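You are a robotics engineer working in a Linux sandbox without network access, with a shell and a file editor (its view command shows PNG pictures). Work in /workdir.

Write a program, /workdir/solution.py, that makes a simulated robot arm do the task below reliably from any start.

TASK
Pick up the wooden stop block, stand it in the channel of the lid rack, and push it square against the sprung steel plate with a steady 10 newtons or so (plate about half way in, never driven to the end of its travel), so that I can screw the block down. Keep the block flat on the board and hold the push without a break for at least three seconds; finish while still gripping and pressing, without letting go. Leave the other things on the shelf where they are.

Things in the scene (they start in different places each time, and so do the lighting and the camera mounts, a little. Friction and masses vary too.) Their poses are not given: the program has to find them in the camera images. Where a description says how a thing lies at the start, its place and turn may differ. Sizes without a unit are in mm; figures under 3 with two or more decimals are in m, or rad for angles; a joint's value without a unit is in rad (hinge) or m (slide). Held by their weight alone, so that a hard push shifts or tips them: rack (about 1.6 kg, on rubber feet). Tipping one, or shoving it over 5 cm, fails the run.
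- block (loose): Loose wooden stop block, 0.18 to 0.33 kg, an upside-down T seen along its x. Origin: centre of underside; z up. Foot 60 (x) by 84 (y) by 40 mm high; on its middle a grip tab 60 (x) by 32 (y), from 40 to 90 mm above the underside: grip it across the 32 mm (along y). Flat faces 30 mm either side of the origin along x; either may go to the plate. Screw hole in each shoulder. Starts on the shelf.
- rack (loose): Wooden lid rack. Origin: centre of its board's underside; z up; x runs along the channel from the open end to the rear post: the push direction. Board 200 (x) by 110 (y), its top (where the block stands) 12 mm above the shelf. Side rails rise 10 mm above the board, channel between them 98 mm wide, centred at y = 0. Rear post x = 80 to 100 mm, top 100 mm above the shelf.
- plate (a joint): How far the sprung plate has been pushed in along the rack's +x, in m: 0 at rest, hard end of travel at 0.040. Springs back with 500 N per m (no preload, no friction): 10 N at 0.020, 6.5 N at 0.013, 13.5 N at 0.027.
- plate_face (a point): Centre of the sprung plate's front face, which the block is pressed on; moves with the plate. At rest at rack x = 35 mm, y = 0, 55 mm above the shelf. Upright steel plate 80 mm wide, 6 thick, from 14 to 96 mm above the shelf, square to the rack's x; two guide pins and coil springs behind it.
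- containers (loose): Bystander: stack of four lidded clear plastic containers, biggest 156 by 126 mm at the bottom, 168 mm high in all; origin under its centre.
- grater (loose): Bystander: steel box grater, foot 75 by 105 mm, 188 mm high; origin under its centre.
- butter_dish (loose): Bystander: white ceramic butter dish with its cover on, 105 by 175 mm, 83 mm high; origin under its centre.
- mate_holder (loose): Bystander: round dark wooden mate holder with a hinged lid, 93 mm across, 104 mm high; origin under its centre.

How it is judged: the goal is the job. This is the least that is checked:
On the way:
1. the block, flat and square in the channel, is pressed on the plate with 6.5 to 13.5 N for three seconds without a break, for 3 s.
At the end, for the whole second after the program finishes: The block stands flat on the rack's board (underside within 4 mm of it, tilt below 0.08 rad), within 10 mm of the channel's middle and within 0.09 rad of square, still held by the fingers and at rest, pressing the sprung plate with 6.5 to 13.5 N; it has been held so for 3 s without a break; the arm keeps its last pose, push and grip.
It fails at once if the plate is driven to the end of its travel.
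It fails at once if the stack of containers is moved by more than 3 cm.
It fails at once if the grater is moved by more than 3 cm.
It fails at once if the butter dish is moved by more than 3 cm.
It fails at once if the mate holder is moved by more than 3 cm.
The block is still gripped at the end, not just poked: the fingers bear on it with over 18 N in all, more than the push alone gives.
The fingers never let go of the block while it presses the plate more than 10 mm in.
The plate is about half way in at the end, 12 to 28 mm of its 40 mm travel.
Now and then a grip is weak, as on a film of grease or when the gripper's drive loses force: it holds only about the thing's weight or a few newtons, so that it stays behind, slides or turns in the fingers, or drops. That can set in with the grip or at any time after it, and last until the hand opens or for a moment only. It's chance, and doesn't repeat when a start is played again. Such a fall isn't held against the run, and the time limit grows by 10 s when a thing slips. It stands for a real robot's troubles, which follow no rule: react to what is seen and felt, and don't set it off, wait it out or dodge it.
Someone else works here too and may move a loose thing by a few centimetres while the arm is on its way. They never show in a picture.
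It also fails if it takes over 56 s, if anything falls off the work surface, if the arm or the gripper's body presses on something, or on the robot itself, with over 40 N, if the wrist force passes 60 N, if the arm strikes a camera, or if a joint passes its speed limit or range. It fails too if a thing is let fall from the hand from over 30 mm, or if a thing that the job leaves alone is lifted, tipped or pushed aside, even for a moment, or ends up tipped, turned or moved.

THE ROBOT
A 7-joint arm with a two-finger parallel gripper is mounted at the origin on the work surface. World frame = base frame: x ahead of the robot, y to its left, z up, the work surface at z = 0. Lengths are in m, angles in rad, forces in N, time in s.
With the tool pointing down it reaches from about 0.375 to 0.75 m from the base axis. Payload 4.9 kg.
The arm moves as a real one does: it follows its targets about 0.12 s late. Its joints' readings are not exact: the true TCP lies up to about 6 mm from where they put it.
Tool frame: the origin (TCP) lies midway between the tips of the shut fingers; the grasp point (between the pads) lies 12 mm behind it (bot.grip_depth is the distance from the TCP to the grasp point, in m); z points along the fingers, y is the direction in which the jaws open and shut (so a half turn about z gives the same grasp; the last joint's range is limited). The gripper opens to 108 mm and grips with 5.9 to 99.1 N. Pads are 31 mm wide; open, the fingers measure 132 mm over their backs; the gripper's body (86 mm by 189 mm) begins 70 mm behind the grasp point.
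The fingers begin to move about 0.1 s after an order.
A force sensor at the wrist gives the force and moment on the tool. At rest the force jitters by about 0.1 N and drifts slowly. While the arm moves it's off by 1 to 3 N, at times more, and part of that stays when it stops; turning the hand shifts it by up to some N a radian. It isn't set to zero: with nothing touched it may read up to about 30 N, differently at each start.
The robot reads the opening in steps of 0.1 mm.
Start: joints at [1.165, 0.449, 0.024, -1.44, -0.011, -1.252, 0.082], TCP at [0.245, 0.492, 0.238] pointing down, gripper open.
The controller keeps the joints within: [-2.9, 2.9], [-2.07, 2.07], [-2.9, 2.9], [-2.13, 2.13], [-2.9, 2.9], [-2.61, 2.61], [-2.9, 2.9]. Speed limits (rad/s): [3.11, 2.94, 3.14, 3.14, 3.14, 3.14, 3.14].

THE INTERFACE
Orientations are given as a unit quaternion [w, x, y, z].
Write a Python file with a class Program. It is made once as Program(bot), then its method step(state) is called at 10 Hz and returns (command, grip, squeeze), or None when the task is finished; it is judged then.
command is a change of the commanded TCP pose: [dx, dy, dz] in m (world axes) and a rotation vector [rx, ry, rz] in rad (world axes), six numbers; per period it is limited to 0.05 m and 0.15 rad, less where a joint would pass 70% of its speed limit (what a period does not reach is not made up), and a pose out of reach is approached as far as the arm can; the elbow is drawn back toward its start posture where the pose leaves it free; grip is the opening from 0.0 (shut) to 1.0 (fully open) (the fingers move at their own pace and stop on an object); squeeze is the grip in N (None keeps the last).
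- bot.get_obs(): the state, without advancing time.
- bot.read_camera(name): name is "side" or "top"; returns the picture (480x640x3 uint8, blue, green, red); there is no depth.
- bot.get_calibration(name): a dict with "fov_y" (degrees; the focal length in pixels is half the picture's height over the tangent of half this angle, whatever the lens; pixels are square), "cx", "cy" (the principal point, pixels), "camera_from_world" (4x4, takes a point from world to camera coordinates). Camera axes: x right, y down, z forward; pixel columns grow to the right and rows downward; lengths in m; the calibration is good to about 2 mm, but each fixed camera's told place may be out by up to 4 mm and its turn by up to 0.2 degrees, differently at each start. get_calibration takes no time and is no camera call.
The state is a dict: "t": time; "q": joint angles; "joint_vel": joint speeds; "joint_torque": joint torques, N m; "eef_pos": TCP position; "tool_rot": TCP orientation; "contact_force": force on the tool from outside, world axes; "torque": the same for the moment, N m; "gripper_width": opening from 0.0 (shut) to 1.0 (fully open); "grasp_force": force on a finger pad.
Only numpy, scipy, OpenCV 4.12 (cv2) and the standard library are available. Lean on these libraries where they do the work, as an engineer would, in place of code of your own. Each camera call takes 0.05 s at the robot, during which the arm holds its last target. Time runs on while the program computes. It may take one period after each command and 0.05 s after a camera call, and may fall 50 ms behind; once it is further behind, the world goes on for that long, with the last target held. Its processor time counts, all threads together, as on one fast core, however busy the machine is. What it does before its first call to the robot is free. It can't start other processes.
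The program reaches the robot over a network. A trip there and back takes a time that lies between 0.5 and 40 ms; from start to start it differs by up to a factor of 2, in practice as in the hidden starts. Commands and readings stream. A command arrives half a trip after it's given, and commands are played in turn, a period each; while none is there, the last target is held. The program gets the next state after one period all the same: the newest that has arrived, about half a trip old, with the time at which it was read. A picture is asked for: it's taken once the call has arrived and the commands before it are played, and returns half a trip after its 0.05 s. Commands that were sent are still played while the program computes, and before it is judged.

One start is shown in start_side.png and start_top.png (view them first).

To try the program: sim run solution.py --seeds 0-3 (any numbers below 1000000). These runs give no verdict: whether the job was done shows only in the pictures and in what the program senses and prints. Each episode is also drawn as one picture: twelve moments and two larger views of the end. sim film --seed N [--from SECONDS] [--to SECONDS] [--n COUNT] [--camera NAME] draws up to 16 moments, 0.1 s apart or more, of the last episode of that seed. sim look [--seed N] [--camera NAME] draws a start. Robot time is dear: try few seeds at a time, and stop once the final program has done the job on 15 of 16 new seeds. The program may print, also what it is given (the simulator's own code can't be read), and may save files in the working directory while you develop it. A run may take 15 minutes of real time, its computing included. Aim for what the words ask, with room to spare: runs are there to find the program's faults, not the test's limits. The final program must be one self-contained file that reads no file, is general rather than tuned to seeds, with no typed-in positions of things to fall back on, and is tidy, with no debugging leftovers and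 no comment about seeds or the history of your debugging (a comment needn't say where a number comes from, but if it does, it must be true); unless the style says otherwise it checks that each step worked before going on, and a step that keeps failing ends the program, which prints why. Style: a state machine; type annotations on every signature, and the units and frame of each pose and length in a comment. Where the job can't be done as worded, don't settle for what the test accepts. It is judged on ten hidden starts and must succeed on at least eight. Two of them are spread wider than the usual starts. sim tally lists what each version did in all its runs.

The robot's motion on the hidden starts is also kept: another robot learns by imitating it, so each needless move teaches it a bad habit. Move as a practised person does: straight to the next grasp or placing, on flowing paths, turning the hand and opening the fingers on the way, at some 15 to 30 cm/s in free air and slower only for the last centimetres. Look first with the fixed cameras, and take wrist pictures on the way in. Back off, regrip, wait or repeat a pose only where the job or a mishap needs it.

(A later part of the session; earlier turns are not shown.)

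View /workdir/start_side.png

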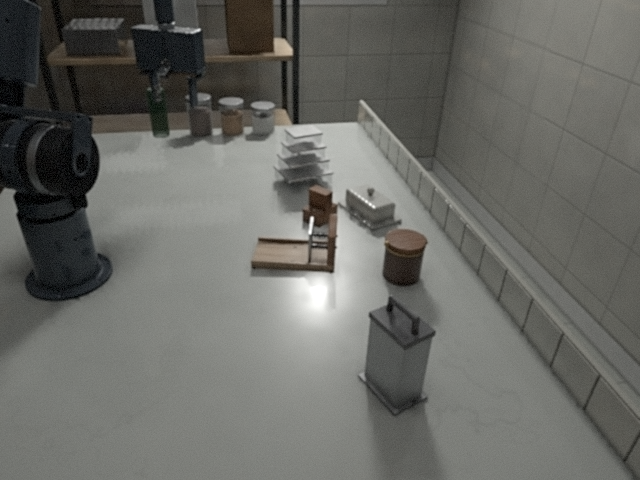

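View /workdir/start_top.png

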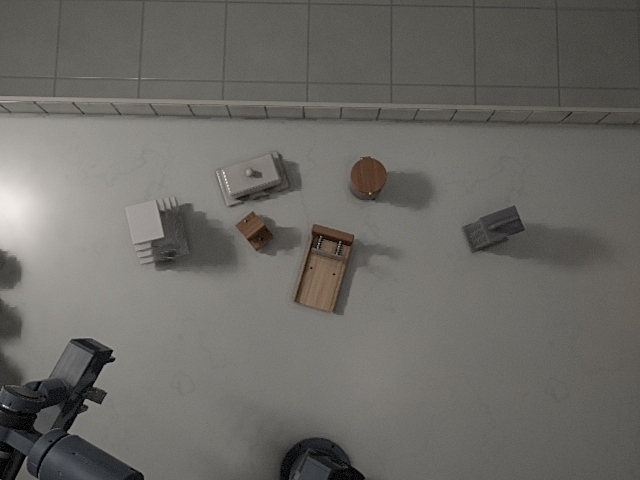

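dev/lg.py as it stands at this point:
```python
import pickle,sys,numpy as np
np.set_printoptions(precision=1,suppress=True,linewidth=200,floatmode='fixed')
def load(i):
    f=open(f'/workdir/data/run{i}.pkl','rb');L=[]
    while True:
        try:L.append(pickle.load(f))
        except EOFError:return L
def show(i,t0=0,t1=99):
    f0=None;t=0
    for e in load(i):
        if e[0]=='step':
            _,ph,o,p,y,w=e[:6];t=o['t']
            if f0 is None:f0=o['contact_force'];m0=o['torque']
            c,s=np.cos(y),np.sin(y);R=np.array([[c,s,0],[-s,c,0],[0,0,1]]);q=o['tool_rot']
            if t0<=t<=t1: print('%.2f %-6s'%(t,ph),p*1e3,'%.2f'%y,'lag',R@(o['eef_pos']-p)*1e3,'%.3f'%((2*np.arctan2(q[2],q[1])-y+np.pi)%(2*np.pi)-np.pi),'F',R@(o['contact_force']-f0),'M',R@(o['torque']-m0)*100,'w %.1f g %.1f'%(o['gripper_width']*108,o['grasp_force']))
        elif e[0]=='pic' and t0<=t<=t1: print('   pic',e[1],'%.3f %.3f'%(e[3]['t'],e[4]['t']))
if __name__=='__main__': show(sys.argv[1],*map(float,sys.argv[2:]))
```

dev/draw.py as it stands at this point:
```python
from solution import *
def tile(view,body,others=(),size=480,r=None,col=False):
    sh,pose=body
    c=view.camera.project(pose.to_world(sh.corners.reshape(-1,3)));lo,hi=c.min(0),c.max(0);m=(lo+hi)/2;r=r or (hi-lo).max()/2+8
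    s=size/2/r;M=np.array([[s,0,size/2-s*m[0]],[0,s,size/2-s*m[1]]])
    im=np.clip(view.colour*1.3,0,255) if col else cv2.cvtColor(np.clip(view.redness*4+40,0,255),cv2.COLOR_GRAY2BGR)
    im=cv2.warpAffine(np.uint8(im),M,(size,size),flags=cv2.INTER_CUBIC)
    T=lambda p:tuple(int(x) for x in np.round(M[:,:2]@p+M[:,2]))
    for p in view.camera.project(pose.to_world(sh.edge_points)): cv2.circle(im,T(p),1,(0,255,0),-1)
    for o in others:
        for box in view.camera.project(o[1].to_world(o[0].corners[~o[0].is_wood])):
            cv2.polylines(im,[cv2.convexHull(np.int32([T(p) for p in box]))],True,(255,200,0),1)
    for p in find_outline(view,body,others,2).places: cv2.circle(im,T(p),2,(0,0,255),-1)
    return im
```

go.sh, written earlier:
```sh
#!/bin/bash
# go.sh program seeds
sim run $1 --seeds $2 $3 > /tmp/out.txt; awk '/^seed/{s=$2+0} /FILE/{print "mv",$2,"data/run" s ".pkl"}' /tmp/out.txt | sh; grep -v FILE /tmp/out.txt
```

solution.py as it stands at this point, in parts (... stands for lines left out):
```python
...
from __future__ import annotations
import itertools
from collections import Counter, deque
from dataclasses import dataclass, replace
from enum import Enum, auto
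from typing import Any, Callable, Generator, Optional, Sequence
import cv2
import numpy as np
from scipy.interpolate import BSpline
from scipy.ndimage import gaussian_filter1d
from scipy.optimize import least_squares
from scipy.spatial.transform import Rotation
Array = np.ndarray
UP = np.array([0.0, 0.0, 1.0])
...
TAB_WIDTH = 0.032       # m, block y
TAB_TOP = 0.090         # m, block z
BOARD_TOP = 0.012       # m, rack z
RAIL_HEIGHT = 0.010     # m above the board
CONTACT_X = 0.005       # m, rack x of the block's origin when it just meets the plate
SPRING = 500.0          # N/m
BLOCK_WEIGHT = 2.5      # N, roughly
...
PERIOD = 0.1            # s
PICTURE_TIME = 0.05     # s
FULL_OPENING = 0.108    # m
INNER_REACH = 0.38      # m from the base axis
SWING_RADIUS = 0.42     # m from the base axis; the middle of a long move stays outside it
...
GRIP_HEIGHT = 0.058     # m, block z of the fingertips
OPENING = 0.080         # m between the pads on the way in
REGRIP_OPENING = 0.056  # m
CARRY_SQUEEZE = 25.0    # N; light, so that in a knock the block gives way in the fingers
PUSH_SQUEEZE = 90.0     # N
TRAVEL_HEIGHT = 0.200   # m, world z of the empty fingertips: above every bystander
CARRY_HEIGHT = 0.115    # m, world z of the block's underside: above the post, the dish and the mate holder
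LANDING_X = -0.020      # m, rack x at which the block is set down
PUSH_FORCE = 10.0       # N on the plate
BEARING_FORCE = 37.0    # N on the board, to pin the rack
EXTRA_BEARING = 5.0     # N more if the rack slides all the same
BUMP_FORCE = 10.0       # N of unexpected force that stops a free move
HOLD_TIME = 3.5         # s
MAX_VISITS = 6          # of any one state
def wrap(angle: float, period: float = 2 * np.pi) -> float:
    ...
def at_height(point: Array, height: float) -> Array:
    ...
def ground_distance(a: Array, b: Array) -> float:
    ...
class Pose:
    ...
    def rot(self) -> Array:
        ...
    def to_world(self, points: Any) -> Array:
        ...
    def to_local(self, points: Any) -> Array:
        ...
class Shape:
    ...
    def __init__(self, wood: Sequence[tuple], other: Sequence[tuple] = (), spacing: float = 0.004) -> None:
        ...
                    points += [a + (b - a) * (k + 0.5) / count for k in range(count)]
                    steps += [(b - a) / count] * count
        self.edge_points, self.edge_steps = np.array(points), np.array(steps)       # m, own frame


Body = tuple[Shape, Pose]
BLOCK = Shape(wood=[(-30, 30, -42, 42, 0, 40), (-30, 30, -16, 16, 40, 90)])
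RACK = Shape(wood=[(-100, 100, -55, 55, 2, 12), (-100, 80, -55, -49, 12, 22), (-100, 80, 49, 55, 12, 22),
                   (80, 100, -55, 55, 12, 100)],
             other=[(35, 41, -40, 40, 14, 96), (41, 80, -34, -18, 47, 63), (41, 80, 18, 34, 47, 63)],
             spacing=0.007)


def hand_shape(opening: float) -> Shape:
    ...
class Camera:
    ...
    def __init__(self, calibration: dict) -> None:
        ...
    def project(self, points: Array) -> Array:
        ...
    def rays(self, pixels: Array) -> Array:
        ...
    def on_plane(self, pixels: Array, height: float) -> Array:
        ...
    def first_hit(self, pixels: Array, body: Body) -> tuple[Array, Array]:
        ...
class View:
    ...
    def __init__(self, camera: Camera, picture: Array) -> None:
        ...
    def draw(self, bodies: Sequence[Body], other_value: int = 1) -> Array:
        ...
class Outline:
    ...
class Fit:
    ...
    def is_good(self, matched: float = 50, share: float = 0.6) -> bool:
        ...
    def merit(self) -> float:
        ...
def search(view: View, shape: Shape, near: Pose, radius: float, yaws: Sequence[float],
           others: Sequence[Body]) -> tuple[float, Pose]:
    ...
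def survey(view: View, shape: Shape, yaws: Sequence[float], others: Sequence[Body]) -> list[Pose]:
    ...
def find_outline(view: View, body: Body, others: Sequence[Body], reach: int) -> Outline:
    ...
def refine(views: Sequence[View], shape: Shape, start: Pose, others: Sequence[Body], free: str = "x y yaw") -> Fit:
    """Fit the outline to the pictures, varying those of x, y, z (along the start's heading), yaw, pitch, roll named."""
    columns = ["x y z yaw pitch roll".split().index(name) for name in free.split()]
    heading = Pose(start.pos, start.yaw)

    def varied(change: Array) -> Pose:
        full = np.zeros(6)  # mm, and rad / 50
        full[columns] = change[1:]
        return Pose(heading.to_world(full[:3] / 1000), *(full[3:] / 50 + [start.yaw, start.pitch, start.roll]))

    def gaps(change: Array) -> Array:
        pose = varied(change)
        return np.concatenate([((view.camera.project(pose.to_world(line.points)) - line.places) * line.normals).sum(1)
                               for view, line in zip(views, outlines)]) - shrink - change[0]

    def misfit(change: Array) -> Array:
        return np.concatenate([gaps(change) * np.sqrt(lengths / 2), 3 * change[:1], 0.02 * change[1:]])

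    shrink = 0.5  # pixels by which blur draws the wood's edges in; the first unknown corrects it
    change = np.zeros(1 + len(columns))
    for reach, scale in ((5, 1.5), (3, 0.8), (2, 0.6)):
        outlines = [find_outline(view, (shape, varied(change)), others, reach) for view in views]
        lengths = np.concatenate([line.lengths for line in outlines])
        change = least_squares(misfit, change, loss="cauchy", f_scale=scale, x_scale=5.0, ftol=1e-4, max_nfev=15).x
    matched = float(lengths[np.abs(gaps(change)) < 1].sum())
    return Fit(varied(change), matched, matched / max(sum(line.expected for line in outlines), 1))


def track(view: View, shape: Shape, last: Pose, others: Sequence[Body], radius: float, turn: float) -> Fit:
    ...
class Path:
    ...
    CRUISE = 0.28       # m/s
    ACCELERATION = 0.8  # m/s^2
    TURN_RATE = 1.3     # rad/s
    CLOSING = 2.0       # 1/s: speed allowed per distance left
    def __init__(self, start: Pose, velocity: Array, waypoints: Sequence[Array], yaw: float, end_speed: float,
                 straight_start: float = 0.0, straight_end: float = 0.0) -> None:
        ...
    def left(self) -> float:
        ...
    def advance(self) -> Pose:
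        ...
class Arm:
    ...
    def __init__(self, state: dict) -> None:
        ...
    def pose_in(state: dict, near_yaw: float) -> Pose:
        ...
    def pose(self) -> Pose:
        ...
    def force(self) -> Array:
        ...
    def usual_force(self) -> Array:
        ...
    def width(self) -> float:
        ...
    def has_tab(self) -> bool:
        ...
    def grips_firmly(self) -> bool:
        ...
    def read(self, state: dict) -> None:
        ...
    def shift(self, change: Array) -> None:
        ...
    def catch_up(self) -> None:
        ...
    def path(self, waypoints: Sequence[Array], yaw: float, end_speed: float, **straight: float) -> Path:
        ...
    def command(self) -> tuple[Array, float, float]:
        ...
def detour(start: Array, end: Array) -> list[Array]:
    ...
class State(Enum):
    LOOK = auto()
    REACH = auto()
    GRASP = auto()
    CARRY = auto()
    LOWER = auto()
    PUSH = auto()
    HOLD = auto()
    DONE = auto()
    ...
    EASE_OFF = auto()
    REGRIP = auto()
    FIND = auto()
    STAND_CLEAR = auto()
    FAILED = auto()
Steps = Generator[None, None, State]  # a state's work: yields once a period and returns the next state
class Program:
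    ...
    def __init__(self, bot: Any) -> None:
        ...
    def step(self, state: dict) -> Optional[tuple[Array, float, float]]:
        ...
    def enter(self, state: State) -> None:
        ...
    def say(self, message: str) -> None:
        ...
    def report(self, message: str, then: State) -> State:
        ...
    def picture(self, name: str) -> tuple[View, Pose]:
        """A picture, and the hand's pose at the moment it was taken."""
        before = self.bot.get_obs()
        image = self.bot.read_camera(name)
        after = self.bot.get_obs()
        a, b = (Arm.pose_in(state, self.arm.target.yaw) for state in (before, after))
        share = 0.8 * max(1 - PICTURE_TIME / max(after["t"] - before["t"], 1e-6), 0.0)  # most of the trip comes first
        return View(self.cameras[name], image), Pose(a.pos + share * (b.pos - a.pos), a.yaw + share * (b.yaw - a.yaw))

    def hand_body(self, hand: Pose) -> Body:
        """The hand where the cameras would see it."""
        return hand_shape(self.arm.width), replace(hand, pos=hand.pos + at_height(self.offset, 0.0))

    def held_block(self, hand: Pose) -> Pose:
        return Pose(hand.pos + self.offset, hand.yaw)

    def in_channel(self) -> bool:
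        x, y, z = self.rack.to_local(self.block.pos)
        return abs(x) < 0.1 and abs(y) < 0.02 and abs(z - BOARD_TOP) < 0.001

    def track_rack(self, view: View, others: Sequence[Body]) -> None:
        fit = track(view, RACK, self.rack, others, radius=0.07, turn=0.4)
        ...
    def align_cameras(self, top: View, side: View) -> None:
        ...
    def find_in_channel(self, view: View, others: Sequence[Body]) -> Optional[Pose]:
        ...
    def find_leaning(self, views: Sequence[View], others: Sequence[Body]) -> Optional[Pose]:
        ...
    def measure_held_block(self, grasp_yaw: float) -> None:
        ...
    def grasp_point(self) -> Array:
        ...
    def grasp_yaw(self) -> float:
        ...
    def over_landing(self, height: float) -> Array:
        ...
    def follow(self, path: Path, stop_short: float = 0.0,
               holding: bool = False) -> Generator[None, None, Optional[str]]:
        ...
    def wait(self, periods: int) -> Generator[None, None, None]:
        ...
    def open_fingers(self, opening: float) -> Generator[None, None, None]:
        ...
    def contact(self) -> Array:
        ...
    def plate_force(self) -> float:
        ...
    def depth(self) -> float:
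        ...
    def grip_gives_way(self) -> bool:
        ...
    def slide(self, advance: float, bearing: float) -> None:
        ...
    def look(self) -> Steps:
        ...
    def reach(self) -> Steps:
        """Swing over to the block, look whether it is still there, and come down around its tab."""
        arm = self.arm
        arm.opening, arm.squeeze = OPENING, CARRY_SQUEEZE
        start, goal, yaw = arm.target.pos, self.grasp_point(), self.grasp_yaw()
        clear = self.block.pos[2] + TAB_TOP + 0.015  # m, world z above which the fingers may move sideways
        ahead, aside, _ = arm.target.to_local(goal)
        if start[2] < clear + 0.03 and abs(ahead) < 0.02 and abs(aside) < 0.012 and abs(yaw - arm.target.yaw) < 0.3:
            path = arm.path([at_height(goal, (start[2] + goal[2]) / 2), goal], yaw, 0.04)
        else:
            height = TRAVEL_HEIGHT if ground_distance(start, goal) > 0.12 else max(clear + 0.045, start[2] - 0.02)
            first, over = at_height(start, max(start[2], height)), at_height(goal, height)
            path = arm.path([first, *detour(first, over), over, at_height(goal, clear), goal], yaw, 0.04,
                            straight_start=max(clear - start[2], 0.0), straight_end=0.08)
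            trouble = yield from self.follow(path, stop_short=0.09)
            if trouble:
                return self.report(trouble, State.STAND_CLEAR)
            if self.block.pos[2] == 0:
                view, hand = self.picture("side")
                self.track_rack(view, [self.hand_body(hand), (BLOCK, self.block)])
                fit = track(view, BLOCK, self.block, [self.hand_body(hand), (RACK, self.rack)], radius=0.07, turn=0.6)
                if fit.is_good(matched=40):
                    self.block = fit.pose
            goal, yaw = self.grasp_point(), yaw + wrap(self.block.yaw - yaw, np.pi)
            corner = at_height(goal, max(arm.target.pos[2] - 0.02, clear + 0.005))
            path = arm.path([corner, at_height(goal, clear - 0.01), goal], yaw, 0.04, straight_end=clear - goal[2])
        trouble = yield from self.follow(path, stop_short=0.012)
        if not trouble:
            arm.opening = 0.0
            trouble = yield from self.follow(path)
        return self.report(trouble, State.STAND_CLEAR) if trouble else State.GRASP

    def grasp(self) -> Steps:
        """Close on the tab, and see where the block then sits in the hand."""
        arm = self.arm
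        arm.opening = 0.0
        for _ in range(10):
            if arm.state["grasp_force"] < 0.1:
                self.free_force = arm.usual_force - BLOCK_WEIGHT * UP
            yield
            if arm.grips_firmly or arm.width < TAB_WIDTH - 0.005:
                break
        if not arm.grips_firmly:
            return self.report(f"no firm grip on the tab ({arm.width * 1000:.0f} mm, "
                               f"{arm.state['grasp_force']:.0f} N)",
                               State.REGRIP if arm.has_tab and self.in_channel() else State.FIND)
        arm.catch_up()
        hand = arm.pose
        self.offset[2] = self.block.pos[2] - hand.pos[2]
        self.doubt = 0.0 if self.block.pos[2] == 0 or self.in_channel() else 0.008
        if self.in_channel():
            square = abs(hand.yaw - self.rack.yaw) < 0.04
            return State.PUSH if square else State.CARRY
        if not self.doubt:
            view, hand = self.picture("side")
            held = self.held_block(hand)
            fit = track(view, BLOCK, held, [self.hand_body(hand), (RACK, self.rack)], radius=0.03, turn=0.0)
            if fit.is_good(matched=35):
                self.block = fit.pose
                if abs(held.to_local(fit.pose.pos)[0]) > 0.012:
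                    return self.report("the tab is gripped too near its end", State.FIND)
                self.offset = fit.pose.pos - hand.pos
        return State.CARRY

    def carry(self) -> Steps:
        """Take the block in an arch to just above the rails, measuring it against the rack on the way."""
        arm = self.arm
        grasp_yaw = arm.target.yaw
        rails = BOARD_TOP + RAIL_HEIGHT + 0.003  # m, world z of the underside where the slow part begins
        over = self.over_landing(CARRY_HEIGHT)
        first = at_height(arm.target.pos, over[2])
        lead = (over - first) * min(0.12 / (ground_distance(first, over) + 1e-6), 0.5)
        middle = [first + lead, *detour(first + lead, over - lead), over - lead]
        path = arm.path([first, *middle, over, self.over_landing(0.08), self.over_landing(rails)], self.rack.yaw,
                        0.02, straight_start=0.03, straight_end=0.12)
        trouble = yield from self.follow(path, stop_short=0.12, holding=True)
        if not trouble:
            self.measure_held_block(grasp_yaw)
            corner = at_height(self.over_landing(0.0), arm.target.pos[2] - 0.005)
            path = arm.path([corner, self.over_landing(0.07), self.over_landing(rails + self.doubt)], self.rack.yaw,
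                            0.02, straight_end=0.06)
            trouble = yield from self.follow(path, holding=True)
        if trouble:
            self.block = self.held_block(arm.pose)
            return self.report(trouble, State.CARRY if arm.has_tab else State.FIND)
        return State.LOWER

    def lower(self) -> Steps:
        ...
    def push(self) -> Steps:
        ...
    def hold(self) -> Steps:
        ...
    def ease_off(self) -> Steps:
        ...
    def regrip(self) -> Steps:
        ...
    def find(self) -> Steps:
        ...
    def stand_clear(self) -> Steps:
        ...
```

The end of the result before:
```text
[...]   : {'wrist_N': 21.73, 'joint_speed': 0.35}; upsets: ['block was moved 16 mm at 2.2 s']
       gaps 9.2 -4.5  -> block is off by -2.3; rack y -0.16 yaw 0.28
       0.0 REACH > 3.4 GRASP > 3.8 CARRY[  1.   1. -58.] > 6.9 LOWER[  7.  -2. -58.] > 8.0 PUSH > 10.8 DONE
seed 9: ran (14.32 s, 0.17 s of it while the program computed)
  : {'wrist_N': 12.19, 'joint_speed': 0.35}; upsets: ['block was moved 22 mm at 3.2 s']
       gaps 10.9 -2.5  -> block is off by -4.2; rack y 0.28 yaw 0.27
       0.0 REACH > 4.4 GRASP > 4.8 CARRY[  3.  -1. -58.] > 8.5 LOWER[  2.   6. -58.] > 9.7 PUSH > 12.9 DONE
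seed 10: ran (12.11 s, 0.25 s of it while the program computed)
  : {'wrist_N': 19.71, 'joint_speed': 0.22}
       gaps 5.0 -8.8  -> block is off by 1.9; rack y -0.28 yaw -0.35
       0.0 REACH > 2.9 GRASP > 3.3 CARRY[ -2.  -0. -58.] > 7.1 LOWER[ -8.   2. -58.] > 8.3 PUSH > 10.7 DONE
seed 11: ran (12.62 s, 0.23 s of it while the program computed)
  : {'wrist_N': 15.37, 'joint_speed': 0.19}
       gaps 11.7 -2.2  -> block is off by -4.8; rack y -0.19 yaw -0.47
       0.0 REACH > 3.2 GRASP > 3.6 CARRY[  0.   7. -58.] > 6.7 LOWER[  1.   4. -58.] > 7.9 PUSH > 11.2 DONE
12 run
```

```bash
cd /workdir; mkdir -p data/pr; for i in $(seq 0 11); do cp data/run$i.pkl data/runp$i.pkl; done
cat > dev/lat.py <<'E'
import sys;sys.path.insert(0,'dev');sys.path.insert(0,'.')
from solution import *
import solution as S
from lg import load
from draw import tile
np.set_printoptions(precision=1,suppress=True,linewidth=200,floatmode='fixed')
off={0:-1,1:-3.9,2:-4.1,3:-6.1,4:-1,5:-6,6:-1.3,7:-.2,8:-2.3,9:-4.2,10:1.9,11:-4.8}
def case(i):
  L=load('p%d'%i);cal=L[0][1]
  P=[e for e in L if e[0]=='pic'];e=[e for e in P if e[5]=='CARRY'][0];d=e[6]
  cam=Camera(cal['side']);cam.centre=d['centre'];v=View(cam,e[2]);v.colour=e[2]*1.
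  st=[x for x in L if x[0]=='step'];k=[j for j,x in enumerate(st) if x[1]=='PUSH'][0]
  kl=[j for j,x in enumerate(st) if x[1] in('PUSH','REGRIP')][0]
  g=[x for x in P if x[5]=='GRASP'][0]
  hc=st[k][2]['eef_pos'];zt=st[kl][2]['eef_pos'][2]
  return dict(v=v,e=e,d=d,hc=hc,zt=zt,g=g,P=P,cam=cam,cal=cal,off=off[i])
C=[case(i) for i in off]
def meas(c,sh=.8,free='x y pitch',rack='now',z=None):
  v,e,d=c['v'],c['e'],c['d'];r=Pose(*d['rack'])
  a,b=Arm.pose_in(e[3],0),Arm.pose_in(e[4],0);u=sh*(1-.05/(e[4]['t']-e[3]['t']));H=Pose(a.pos+u*(b.pos-a.pos),a.yaw+u*(b.yaw-a.yaw))
  o=d['offset'].copy()
  if z=='touch':o[2]=.012-c['zt']
  h=Pose(H.pos+o,H.yaw);hb=(hand_shape(.032),replace(H,pos=H.pos+at_height(o,0)))
  if rack=='now': r=track(v,S.RACK,r,[hb,(BLOCK,h)],.05,.3).pose
  f=refine([v],BLOCK,h,[hb,(S.RACK,r)],free);ch=f.pose.to_world([0,0,.035])-h.to_world([0,0,.035])
  c['fit']=(f,r,hb,(b.pos-a.pos)/(e[4]['t']-e[3]['t']))
  return r.to_local(c['hc']+o+ch)[1]*1e3-c['off']
if __name__=='__main__':
  def show(n,**k):
    E=np.array([meas(c,**k) for c in C]);print('%-14s'%n,E,'mean %.1f std %.1f'%(E.mean(),E.std()))
  print('z early',np.array([(c['zt']+c['d']['offset'][2]-.012)*1e3 for c in C]))
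  show('base');print('vy',np.array([c['fit'][3][1] for c in C])*1e2);print('vz',np.array([c['fit'][3][2] for c in C])*1e2)
  show('sh1',sh=1);show('xy',free='x y');show('yaw',free='x y yaw');show('old rack',rack='old');show('ztouch',z='touch');show('zt sh1',z='touch',sh=1);show('zt sh1.3',z='touch',sh=1.3)
  for c in C:
    meas(c);f,r,hb,_=c['fit'];v=c['v'];out=[]
    for sh,p,oth in((BLOCK,f.pose,[hb,(RACK,r)]),(RACK,r,[hb,(BLOCK,f.pose)])):
      o=find_outline(v,(sh,p),oth,2);e=((o.places-v.camera.project(p.to_world(o.points)))*o.normals).sum(1)
      out+=[np.median(e[m]) if m.any() else np.nan for m in(o.normals[:,1]>.7,o.normals[:,1]<-.7,np.abs(o.normals[:,0])>.7)]
    print(np.array(out))
E
python3 dev/lat.py
```

```text
Traceback (most recent call last):
  File "/workdir/dev/lat.py", line 17, in <module>
    C=[case(i) for i in off]
       ~~~~^^^
  File "/workdir/dev/lat.py", line 14, in case
    g=[x for x in P if x[5]=='GRASP'][0]
      ~~~~~~~~~~~~~~~~~~~~~~~~~~~~~~~^^^
IndexError: list index out of range
```

```bash
cd /workdir; sed -i "s/g=\[x for x in P if x\[5\]=='GRASP'\]\[0\]/g=None/" dev/lat.py; python3 dev/lat.py; python3 dev/lg.py p3 4.0 5.3 | cut -c1-150;  python3 dev/lg.py p5 4.3 5.3 | cut -c1-150
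```

```text
z early [ 0.6  0.8  0.1  0.3 -0.1  0.9  0.5  0.3  0.8  0.2  0.0 -0.2]
base           [ 1.1  3.9  4.3  6.3  1.1  6.1  1.3  4.5  2.3  4.2 -2.0  4.9] mean 3.2 std 2.3
vy [-27.8  26.2 -26.3  27.7 -25.3  24.9 -26.7  24.1 -24.0  26.9 -25.5 -26.5]
vz [-0.6 -0.3 -0.8 -0.4 -1.6 -0.5 -0.8 -1.4 -1.2 -0.9 -1.8 -0.4]
sh1            [2.7 2.6 6.5 4.1 2.6 4.6 3.2 3.6 3.8 2.3 0.1 6.3] mean 3.5 std 1.7
xy             [ 1.1  3.9  4.3  6.4  1.1  5.8  1.2  4.7  2.3  4.2 -2.0  4.9] mean 3.2 std 2.3
yaw            [ 1.2  4.2  3.4  6.6  1.2  6.1  1.0  4.9  2.4  4.2 -2.0  5.2] mean 3.2 std 2.4
old rack       [ 1.0  3.8  4.1  6.5  1.2  5.3  1.3  2.5  2.3  3.3 -2.3  5.3] mean 2.8 std 2.3
ztouch         [ 2.0  5.3  4.5  6.9  0.9  7.8  2.1  5.1  3.5  4.5 -1.9  4.6] mean 3.8 std 2.6
zt sh1         [3.6 3.9 6.7 4.8 2.4 6.3 4.0 4.3 5.1 2.6 0.2 6.0] mean 4.2 std 1.8
zt sh1.3       [ 6.0  1.9 10.0  1.5  4.8  4.3  6.8  2.9  7.3 -0.2  3.3  8.0] mean 4.7 std 2.9
[-0.9 -1.3 -0.9 -0.5 -0.4 -0.9]
[-0.2  0.1 -0.2 -0.4 -0.5 -0.9]
[-0.5 -1.3 -0.5 -0.3 -0.3 -0.5]
[-0.9 -0.9 -1.0 -0.5 -0.6 -0.6]
[-0.7 -0.4 -0.8 -0.4 -0.2 -0.8]
[-0.7  nan -0.7 -0.6 -0.6 -0.6]
[-0.7  nan -0.7 -0.3 -0.1 -0.7]
[-0.8 -1.0 -1.0 -0.5 -0.5 -0.4]
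[-0.7 -0.8 -0.7 -0.5 -0.5 -0.6]
[-0.7 -0.8 -0.6 -0.3 -0.3 -0.4]
[-0.6  nan -0.7 -0.0  0.3 -0.3]
[-0.4 -0.3 -0.7 -0.4 -0.4 -0.6]
4.03 REACH  [ 525.1 -206.4   84.6] 0.15 lag [ 1.5 -2.3 29.8] 0.002 F [ 0.1  0.1 -0.0] M [10.0  3.9  4.0] w 80.0 g 0.0
4.12 REACH  [ 525.1 -206.4   76.1] 0.15 lag [ 1.2  0.7 27.6] 0.003 F [0.3 0.1 0.0] M [3.3 2.2 2.2] w 80.0 g 0.0
4.22 REACH  [ 525.1 -206.4   69.1] 0.15 lag [ 1.1  0.8 22.6] 0.002 F [ 1.0 -0.3 -0.3] M [0.6 0.1 2.6] w 80.0 g 0.0
4.33 REACH  [ 525.1 -206.4   63.4] 0.15 lag [ 0.2  0.4 17.6] 0.001 F [ 0.2 -0.6 -1.2] M [0.5 1.6 2.0] w 80.0 g 0.0
4.42 REACH  [ 525.1 -206.4   58.0] 0.15 lag [-0.1  0.0 14.9] -0.000 F [ 0.0  0.0 -0.2] M [0.7 1.2 3.0] w 80.0 g 0.0
4.53 GRASP  [ 525.1 -206.4   58.0] 0.15 lag [-0.0 -0.1  8.6] -0.000 F [-0.1  0.1 -0.0] M [1.4 1.7 2.4] w 76.3 g 0.0
4.62 GRASP  [ 525.1 -206.4   58.0] 0.15 lag [ 0.1 -0.1  3.2] -0.000 F [-0.4  0.2 -0.2] M [-0.6  0.4  3.2] w 64.5 g 0.0
4.72 GRASP  [ 525.1 -206.4   58.0] 0.15 lag [-0.2  0.1  0.3] -0.000 F [-0.1  0.1 -0.7] M [1.2 2.6 2.6] w 51.5 g 0.0
4.83 GRASP  [ 525.1 -206.4   58.0] 0.15 lag [-0.2  0.1 -0.5] -0.000 F [-0.0  0.3 -0.4] M [ 6.3 -2.2  2.8] w 38.3 g 0.2
   pic side 4.925 5.017
4.92 CARRY  [ 525.1 -206.3   62.4] 0.15 lag [-0.1  0.1 -4.9] 0.000 F [-0.1 -0.0 -2.7] M [-1.2 -0.0  3.7] w 32.1 g 25.0
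5.12 CARRY  [ 525.1 -206.0   74.8] 0.15 lag [ -0.1  -0.2 -16.9] -0.000 F [ 0.1 -0.1 -3.0] M [3.1 2.0 3.3] w 32.1 g 25.0
5.22 CARRY  [ 525.1 -204.5   95.1] 0.15 lag [ -0.7  -1.8 -35.3] -0.000 F [-0.2 -0.8 -4.0] M [-1.6  0.1  2.9] w 32.1 g 25.0
4.30 REACH  [ 602.6 -258.1   68.7] -0.69 lag [-0.4  0.3 19.1] 0.000 F [-0.1 -0.5  0.6] M [-10.8  -1.0 -39.3] w 80.0 g 0.0
4.40 REACH  [ 602.6 -258.1   63.1] -0.69 lag [-0.1  0.2 15.8] 0.000 F [1.0 0.5 0.2] M [ -8.2  -2.8 -40.6] w 80.0 g 0.0
4.50 REACH  [ 602.6 -258.1   58.0] -0.69 lag [ 0.0  0.1 13.6] -0.000 F [ 0.1  0.2 -0.1] M [ -8.8  -2.8 -41.5] w 80.0 g 0.0
4.60 GRASP  [ 602.6 -258.1   58.0] -0.69 lag [0.1 0.0 7.5] -0.000 F [ 0.7  0.3 -0.0] M [-10.5  -3.0 -41.0] w 74.6 g 0.0
4.70 GRASP  [ 602.6 -258.1   58.0] -0.69 lag [0.0 0.1 2.4] -0.000 F [ 0.6  0.1 -0.3] M [ -8.8  -4.6 -40.9] w 62.5 g 0.0
4.80 GRASP  [ 602.6 -258.1   58.0] -0.69 lag [-0.2 -0.0 -0.0] -0.000 F [ 0.3 -0.0 -0.4] M [-10.2  -2.6 -39.9] w 49.3 g 0.0
4.90 GRASP  [ 602.6 -258.1   58.0] -0.69 lag [-0.2 -0.1 -0.7] -0.000 F [ 0.4  0.1 -0.1] M [-11.3  -0.9 -40.0] w 36.1 g 0.0
   pic side 5.000 5.083
5.00 CARRY  [ 602.6 -258.1   62.4] -0.69 lag [-0.2 -0.0 -5.1] -0.000 F [ 0.2  0.0 -3.0] M [ -8.6  -1.3 -39.6] w 32.1 g 24.9
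5.18 CARRY  [ 602.4 -257.8   74.8] -0.69 lag [  0.2  -0.0 -16.9] -0.000 F [ 0.5  0.1 -2.9] M [ -9.0   1.1 -40.5] w 32.1 g 24.9
5.28 CARRY  [ 601.8 -256.4   95.1] -0.69 lag [  1.2  -1.1 -34.7] -0.003 F [ 0.9 -0.0 -4.3] M [-11.7  -5.6 -40.0] w 32.1 g 24.9
```

```bash
cd /workdir; cat > dev/lat2.py <<'E'
from lat import *
for z0 in (2,1,0,-1):
  for top in (22,21):
    S.RACK=Shape(wood=[(-100,100,-55,55,z0,12),(-100,80,-55,-49,12,top),(-100,80,49,55,12,top),(80,100,-55,55,12,100)],other=[(35,41,-40,40,14,96),(41,80,-34,-18,47,63),(41,80,18,34,47,63)],spacing=.007)
    for sh in (1,):
        E=np.array([meas(c,sh=sh) for c in C]);R=[]
        for c in C:
            f,r,hb,_=c['fit'];v=c['v'];o=find_outline(v,(S.RACK,r),[hb,(BLOCK,f.pose)],2);e=((o.places-v.camera.project(r.to_world(o.points)))*o.normals).sum(1)
            R.append([np.median(e[m]) for m in(o.normals[:,1]>.7,o.normals[:,1]<-.7,np.abs(o.normals[:,0])>.7)])
        print(z0,top,sh,E,'mean %.1f std %.1f'%(E.mean(),E.std()),np.mean(R,0)*10)
E
cd dev && cd .. && PYTHONPATH=dev python3 dev/lat2.py
```

```text
Traceback (most recent call last):
  File "/workdir/dev/lat2.py", line 1, in <module>
    from lat import *
  File "/workdir/dev/lat.py", line 2, in <module>
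    from solution import *
  File "/workdir/solution.py", line 19, in <module>
    import cv2
ModuleNotFoundError: No module named 'cv2'
```

```bash
cd /workdir; python3 dev/lat2.py
```

```text
2 22 1 [2.7 2.6 6.5 4.1 2.6 4.6 3.2 3.6 3.8 2.3 0.1 6.3] mean 3.5 std 1.7 [-4.0 -3.4 -6.0]
2 21 1 [2.2 1.8 6.0 3.2 2.6 3.9 2.7 2.9 3.3 1.5 0.2 5.9] mean 3.0 std 1.6 [-3.1 -1.2 -5.6]
1 22 1 [ 2.1  1.7  5.7  3.1  1.8  3.7  2.5  2.7  3.2  1.5 -0.7  5.5] mean 2.7 std 1.7 [-5.2 -5.1 -6.5]
1 21 1 [ 1.6  1.1  5.2  2.2  1.4  3.1  2.0  2.0  2.7  0.7 -0.9  5.2] mean 2.2 std 1.7 [-4.0 -3.1 -6.1]
0 22 1 [ 1.5  0.9  5.0  2.1  1.1  2.7  1.8  1.8  2.6  0.8 -1.3  4.8] mean 2.0 std 1.7 [-6.6 -6.7 -6.8]
0 21 1 [ 1.1  0.3  4.4  1.3  0.6  2.1  1.2  1.1  2.1 -0.1 -1.8  4.4] mean 1.4 std 1.7 [-5.2 -4.8 -6.4]
-1 22 1 [ 0.9  0.2  4.2  1.2  0.4  1.7  1.1  0.9  2.1  0.0 -2.0  4.1] mean 1.2 std 1.6 [-7.9 -8.3 -7.0]
-1 21 1 [ 0.5 -0.6  3.7  0.4 -0.1  1.2  0.5  0.1  1.5 -0.9 -2.4  3.7] mean 0.6 std 1.7 [-6.5 -6.4 -6.6]
```

```bash
cd /workdir; python3 - <<'E'
s=open('solution.py').read()
s=s.replace("(-100, 100, -55, 55, 2, 12)","(-100, 100, -55, 55, 0, 12)").replace("shrink = 0.5 ","shrink = 0.7 ")
s=s.replace("share = 0.8 * max(1 - PICTURE_TIME / max(after[\"t\"] - before[\"t\"], 1e-6), 0.0)  # most of the trip comes first","share = 0.9 * max(1 - PICTURE_TIME / max(after[\"t\"] - before[\"t\"], 1e-6), 0.0)  # most of the trip comes first")
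s=s.replace("stop_short=0.12, holding=True","stop_short=0.095, holding=True")
s=s.replace("if self.block.pos[2] == 0:","if self.on_shelf():").replace("self.block.pos[2] == 0 or","self.on_shelf() or")
s=s.replace("    def in_channel(self)","""    def on_shelf(self) -> bool:
        return abs(self.block.pos[2]) < 0.001 and self.block.rot[2, 2] > 0.999

    def in_channel(self)""")
s=s.replace("abs(z - BOARD_TOP) < 0.001","abs(z - BOARD_TOP) < 0.001 and self.block.rot[2, 2] > 0.999")
open('solution.py','w').write(s)
E
dev/go.sh dev/pr.py 11-22 | grep -v 'drawn\|printed\|END' | sed 's/peaks (.*limit)//'; python3 dev/lg.py 12 4.5 8 | cut -c1-90
```

```text
seed 11: ran (12.47 s, 0.28 s of it while the program computed)
  : {'wrist_N': 15.35, 'joint_speed': 0.19}
       gaps 10.4 -3.4  -> block is off by -3.5; rack y -0.18 yaw -0.48
       0.0 REACH > 3.2 GRASP > 3.6 CARRY[  0.   7. -58.] > 6.8 LOWER[  0.   4. -58.] > 8.0 PUSH > 11.1 DONE
seed 12: ran (12.59 s, 0.19 s of it while the program computed)
  : {'wrist_N': 18.44, 'joint_speed': 0.55}
       gaps 7.1 -6.6  -> block is off by -0.2; rack y 0.21 yaw -0.33
       0.0 REACH > 3.9 GRASP > 4.3 CARRY[  0.  -0. -58.] > 7.4 LOWER[ -3.   8. -58.] > 8.5 PUSH > 11.2 DONE
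seed 13: ran (12.49 s, 0.21 s of it while the program computed)
  : {'wrist_N': 10.78, 'joint_speed': 0.2}; upsets: ['block was moved 32 mm at 2.4 s']
       gaps 6.5 -7.5  -> block is off by 0.5; rack y 0.11 yaw -0.24
       0.0 REACH > 4.2 GRASP > 4.6 CARRY[  1.   2. -58.] > 7.4 LOWER[  1.   4. -58.] > 8.5 PUSH > 11.1 DONE
seed 14: ran (13.37 s, 0.18 s of it while the program computed)
  : {'wrist_N': 11.66, 'joint_speed': 0.18}
       gaps 8.0 -5.5  -> block is off by -1.2; rack y 0.28 yaw 0.35
       0.0 REACH > 4.3 GRASP > 4.7 CARRY[  1.  -1. -57.] > 8.1 LOWER[ -0.   3. -57.] > 9.3 PUSH > 12.0 DONE
seed 15: ran (12.13 s, 0.17 s of it while the program computed)
  : {'wrist_N': 30.75, 'joint_speed': 0.19}
       gaps 8.6 -4.9  -> block is off by -1.8; rack y -0.17 yaw -0.46
       0.0 REACH > 3.0 GRASP > 3.4 CARRY[  1.  -1. -58.] > 6.6 LOWER[ -0.   2. -58.] > 7.8 PUSH > 10.7 DONE
seed 16: ran (12.97 s, 0.19 s of it while the program computed)
  : {'wrist_N': 10.45, 'joint_speed': 0.47}; upsets: ['block was moved 20 mm at 2.4 s']
       gaps 8.0 -5.9  -> block is off by -1.1; rack y 0.04 yaw -0.16
       0.0 REACH > 4.0 GRASP > 4.4 CARRY[  1.   0. -58.] > 7.6 LOWER[  6.  -2. -58.] > 8.8 PUSH > 11.6 DONE
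seed 17: ran (11.68 s, 0.18 s of it while the program computed)
  : {'wrist_N': 20.43, 'joint_speed': 0.2}
       gaps 6.5 -7.5  -> block is off by 0.5; rack y -0.16 yaw -0.13
       0.0 REACH > 2.7 GRASP > 3.1 CARRY[ -2.   1. -58.] > 6.6 LOWER[ -3.   1. -58.] > 7.7 PUSH > 10.3 DONE
seed 18: ran (14.04 s, 0.18 s of it while the program computed)
  : {'wrist_N': 9.93, 'joint_speed': 0.2}; upsets: ['block was moved 35 mm at 3.0 s']
       gaps 9.3 -4.8  -> block is off by -2.3; rack y 0.27 yaw -0.41
       0.0 REACH > 4.4 GRASP > 4.8 CARRY[  2.   2. -58.] > 8.3 LOWER[  3.   9. -58.] > 9.5 PUSH > 12.6 DONE
seed 19: ran (14.17 s, 0.28 s of it while the program computed)
  : {'wrist_N': 17.82, 'joint_speed': 0.22}
       gaps 9.9 -3.8  -> block is off by -3.1; rack y 0.24 yaw -0.42
       0.0 REACH > 4.3 GRASP > 4.7 CARRY[  5.   2. -58.] > 8.3 LOWER[  4.   8. -58.] > 9.6 PUSH > 12.8 DONE
seed 20: ran (13.44 s, 0.27 s of it while the program computed)
  : {'wrist_N': 15.46, 'joint_speed': 0.22}; upsets: ['block was moved 26 mm at 2.6 s']
       gaps 7.5 -6.7  -> block is off by -0.4; rack y 0.17 yaw 0.02
       0.0 REACH > 4.3 GRASP > 4.7 CARRY[  1.   0. -58.] > 8.1 LOWER[ -2.  -4. -58.] > 9.4 PUSH > 12.1 DONE
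seed 21: ran (12.16 s, 0.23 s of it while the program computed)
  : {'wrist_N': 12.52, 'joint_speed': 0.17}
    7.8 s, LOWER: the block has moved in the fingers (landed 6 mm early)
       gaps 0.3 -13.5  -> block is off by 6.6; rack y -0.23 yaw -0.42
       0.0 REACH > 3.2 GRASP > 3.6 CARRY[ -0.   2. -57.] > 7.2 LOWER[ -1.  -5. -57.] > 7.8 REGRIP > 8.5 GRASP > 8.9 PUSH > 10.8 DONE
seed 22: ran (13.57 s, 0.22 s of it while the program computed)
  : {'wrist_N': 13.5, 'joint_speed': 0.2}
       gaps 7.8 -5.8  -> block is off by -1.0; rack y 0.27 yaw 0.14
       0.0 REACH > 4.3 GRASP > 4.7 CARRY[  1.  -0. -58.] > 8.3 LOWER[ -1.   8. -58.] > 9.4 PUSH > 12.2 DONE
12 run
4.51 CARRY  [540.2 -54.1  74.8] 0.95 lag [ -0.1  -0.2 -17.0] -0.000 F [-0.2  0.5 -3.4] M [
4.61 CARRY  [539.5 -52.7  95.1] 0.94 lag [ -1.4  -0.9 -35.2] 0.009 F [-0.2  0.5 -4.5] M [-
4.71 CARRY  [537.4 -48.5 121.9] 0.88 lag [ -3.4  -4.8 -53.2] 0.074 F [ 0.1  0.0 -4.9] M [ 
4.81 CARRY  [532.8 -39.6 147.1] 0.78 lag [ -5.2 -14.2 -61.4] 0.161 F [-0.3  0.0 -5.1] M [-
4.91 CARRY  [526.6 -27.3 163.2] 0.69 lag [ -6.0 -25.3 -53.9] 0.208 F [ 0.1 -0.2 -4.2] M [-
5.01 CARRY  [518.9 -12.2 171.3] 0.60 lag [ -4.8 -36.0 -36.1] 0.218 F [ 0.4 -0.5 -2.2] M [-
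5.11 CARRY  [508.9   7.3 172.7] 0.49 lag [ -0.6 -46.8 -16.8] 0.238 F [-1.5 -0.5 -2.3] M [-
5.21 CARRY  [497.5  29.8 172.7] 0.36 lag [  7.3 -56.0  -4.3] 0.279 F [-0.3  0.2 -2.3] M [-
5.31 CARRY  [486.2  52.0 172.7] 0.23 lag [ 15.7 -59.6   0.5] 0.306 F [-1.0 -0.3 -2.2] M [-
5.41 CARRY  [474.7  74.6 172.7] 0.10 lag [ 23.3 -58.6   1.2] 0.317 F [-0.4  1.0 -4.4] M [-
5.51 CARRY  [462.5  98.5 172.7] -0.03 lag [ 31.5 -56.5   1.2] 0.320 F [ 0.1  0.5 -2.3] M [
5.61 CARRY  [449.8 123.4 172.7] -0.15 lag [ 39.7 -54.4   1.2] 0.312 F [-0.4 -1.0 -5.2] M [
5.71 CARRY  [437.1 148.4 172.7] -0.25 lag [ 46.2 -51.6   1.2] 0.282 F [ 0.1 -1.0 -4.5] M [
5.81 CARRY  [424.4 173.3 172.5] -0.31 lag [ 49.9 -48.9   1.3] 0.224 F [-0.6  0.7 -2.2] M [
5.91 CARRY  [413.1 195.5 170.2] -0.32 lag [ 48.0 -46.4   3.6] 0.123 F [ 0.2  1.1 -3.7] M [
6.01 CARRY  [405.4 210.6 164.9] -0.32 lag [ 40.2 -38.6   8.8] 0.047 F [-0.2 -0.3 -3.5] M [
   pic side 6.108 6.192
6.11 CARRY  [405.6 209.6 160.6] -0.32 lag [ 21.0 -19.1  11.8] 0.014 F [-0.1 -0.3 -1.2] M [
6.29 CARRY  [405.7 208.8 148.3] -0.32 lag [-0.3  1.8 18.6] 0.010 F [-2.6  1.5 -2.5] M [12.
6.39 CARRY  [405.7 208.8 134.4] -0.33 lag [ 0.2  1.5 29.2] 0.009 F [-0.2 -0.0 -1.8] M [-8.
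6.49 CARRY  [405.7 208.8 123.2] -0.33 lag [ 1.4  0.2 31.5] 0.007 F [ 0.8 -0.5 -2.4] M [-8.
6.59 CARRY  [405.7 208.8 113.9] -0.33 lag [ 1.2 -0.7 27.3] 0.003 F [-0.6 -0.1 -4.0] M [-6.
6.69 CARRY  [405.7 208.8 106.4] -0.33 lag [ 1.0 -1.2 22.1] -0.000 F [-0.4 -0.4 -2.1] M [-7
6.79 CARRY  [405.7 208.8 100.2] -0.33 lag [ 0.8 -1.0 18.0] -0.002 F [-0.3  0.8 -3.0] M [-5
6.89 CARRY  [405.7 208.8  95.2] -0.33 lag [ 0.5 -0.6 14.8] -0.001 F [-0.4  0.7 -3.2] M [-5
6.99 CARRY  [405.7 208.8  91.1] -0.33 lag [ 0.4 -0.2 12.2] -0.001 F [-0.0  0.9 -2.9] M [-6
7.09 CARRY  [405.7 208.8  87.7] -0.33 lag [ 0.2 -0.0 10.1] -0.000 F [ 0.4  0.5 -2.9] M [-4
7.19 CARRY  [405.7 208.8  85.0] -0.33 lag [0.1 0.1 8.2] -0.000 F [-0.7 -0.2 -2.2] M [-4.9 
7.29 CARRY  [405.7 208.8  82.7] -0.33 lag [-0.1  0.3  6.8] -0.001 F [-0.8 -0.1 -3.0] M [-4
7.39 LOWER  [405.7 208.8  81.3] -0.33 lag [-0.0  0.2  5.1] -0.000 F [-0.0 -0.2 -2.4] M [-5
7.49 LOWER  [405.7 208.8  79.9] -0.33 lag [-0.0  0.1  4.0] -0.000 F [-0.2  0.1 -2.8] M [-5
7.59 LOWER  [405.7 208.8  78.5] -0.33 lag [0.0 0.1 3.6] -0.000 F [-0.1  0.1 -2.3] M [-6.0 
7.69 LOWER  [405.7 208.8  77.1] -0.33 lag [0.1 0.1 3.6] -0.000 F [-0.1 -0.0 -2.8] M [-5.3 
7.79 LOWER  [405.7 208.8  75.7] -0.33 lag [0.1 0.1 3.6] -0.000 F [-0.1  0.4 -2.6] M [-6.6 
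7.89 LOWER  [405.7 208.8  74.3] -0.33 lag [0.1 0.1 3.6] -0.000 F [ 0.0  0.0 -3.0] M [-5.3 
7.99 LOWER  [405.7 208.8  72.9] -0.33 lag [0.1 0.1 3.5] -0.000 F [-0.3  0.0 -2.8] M [-4.1
```

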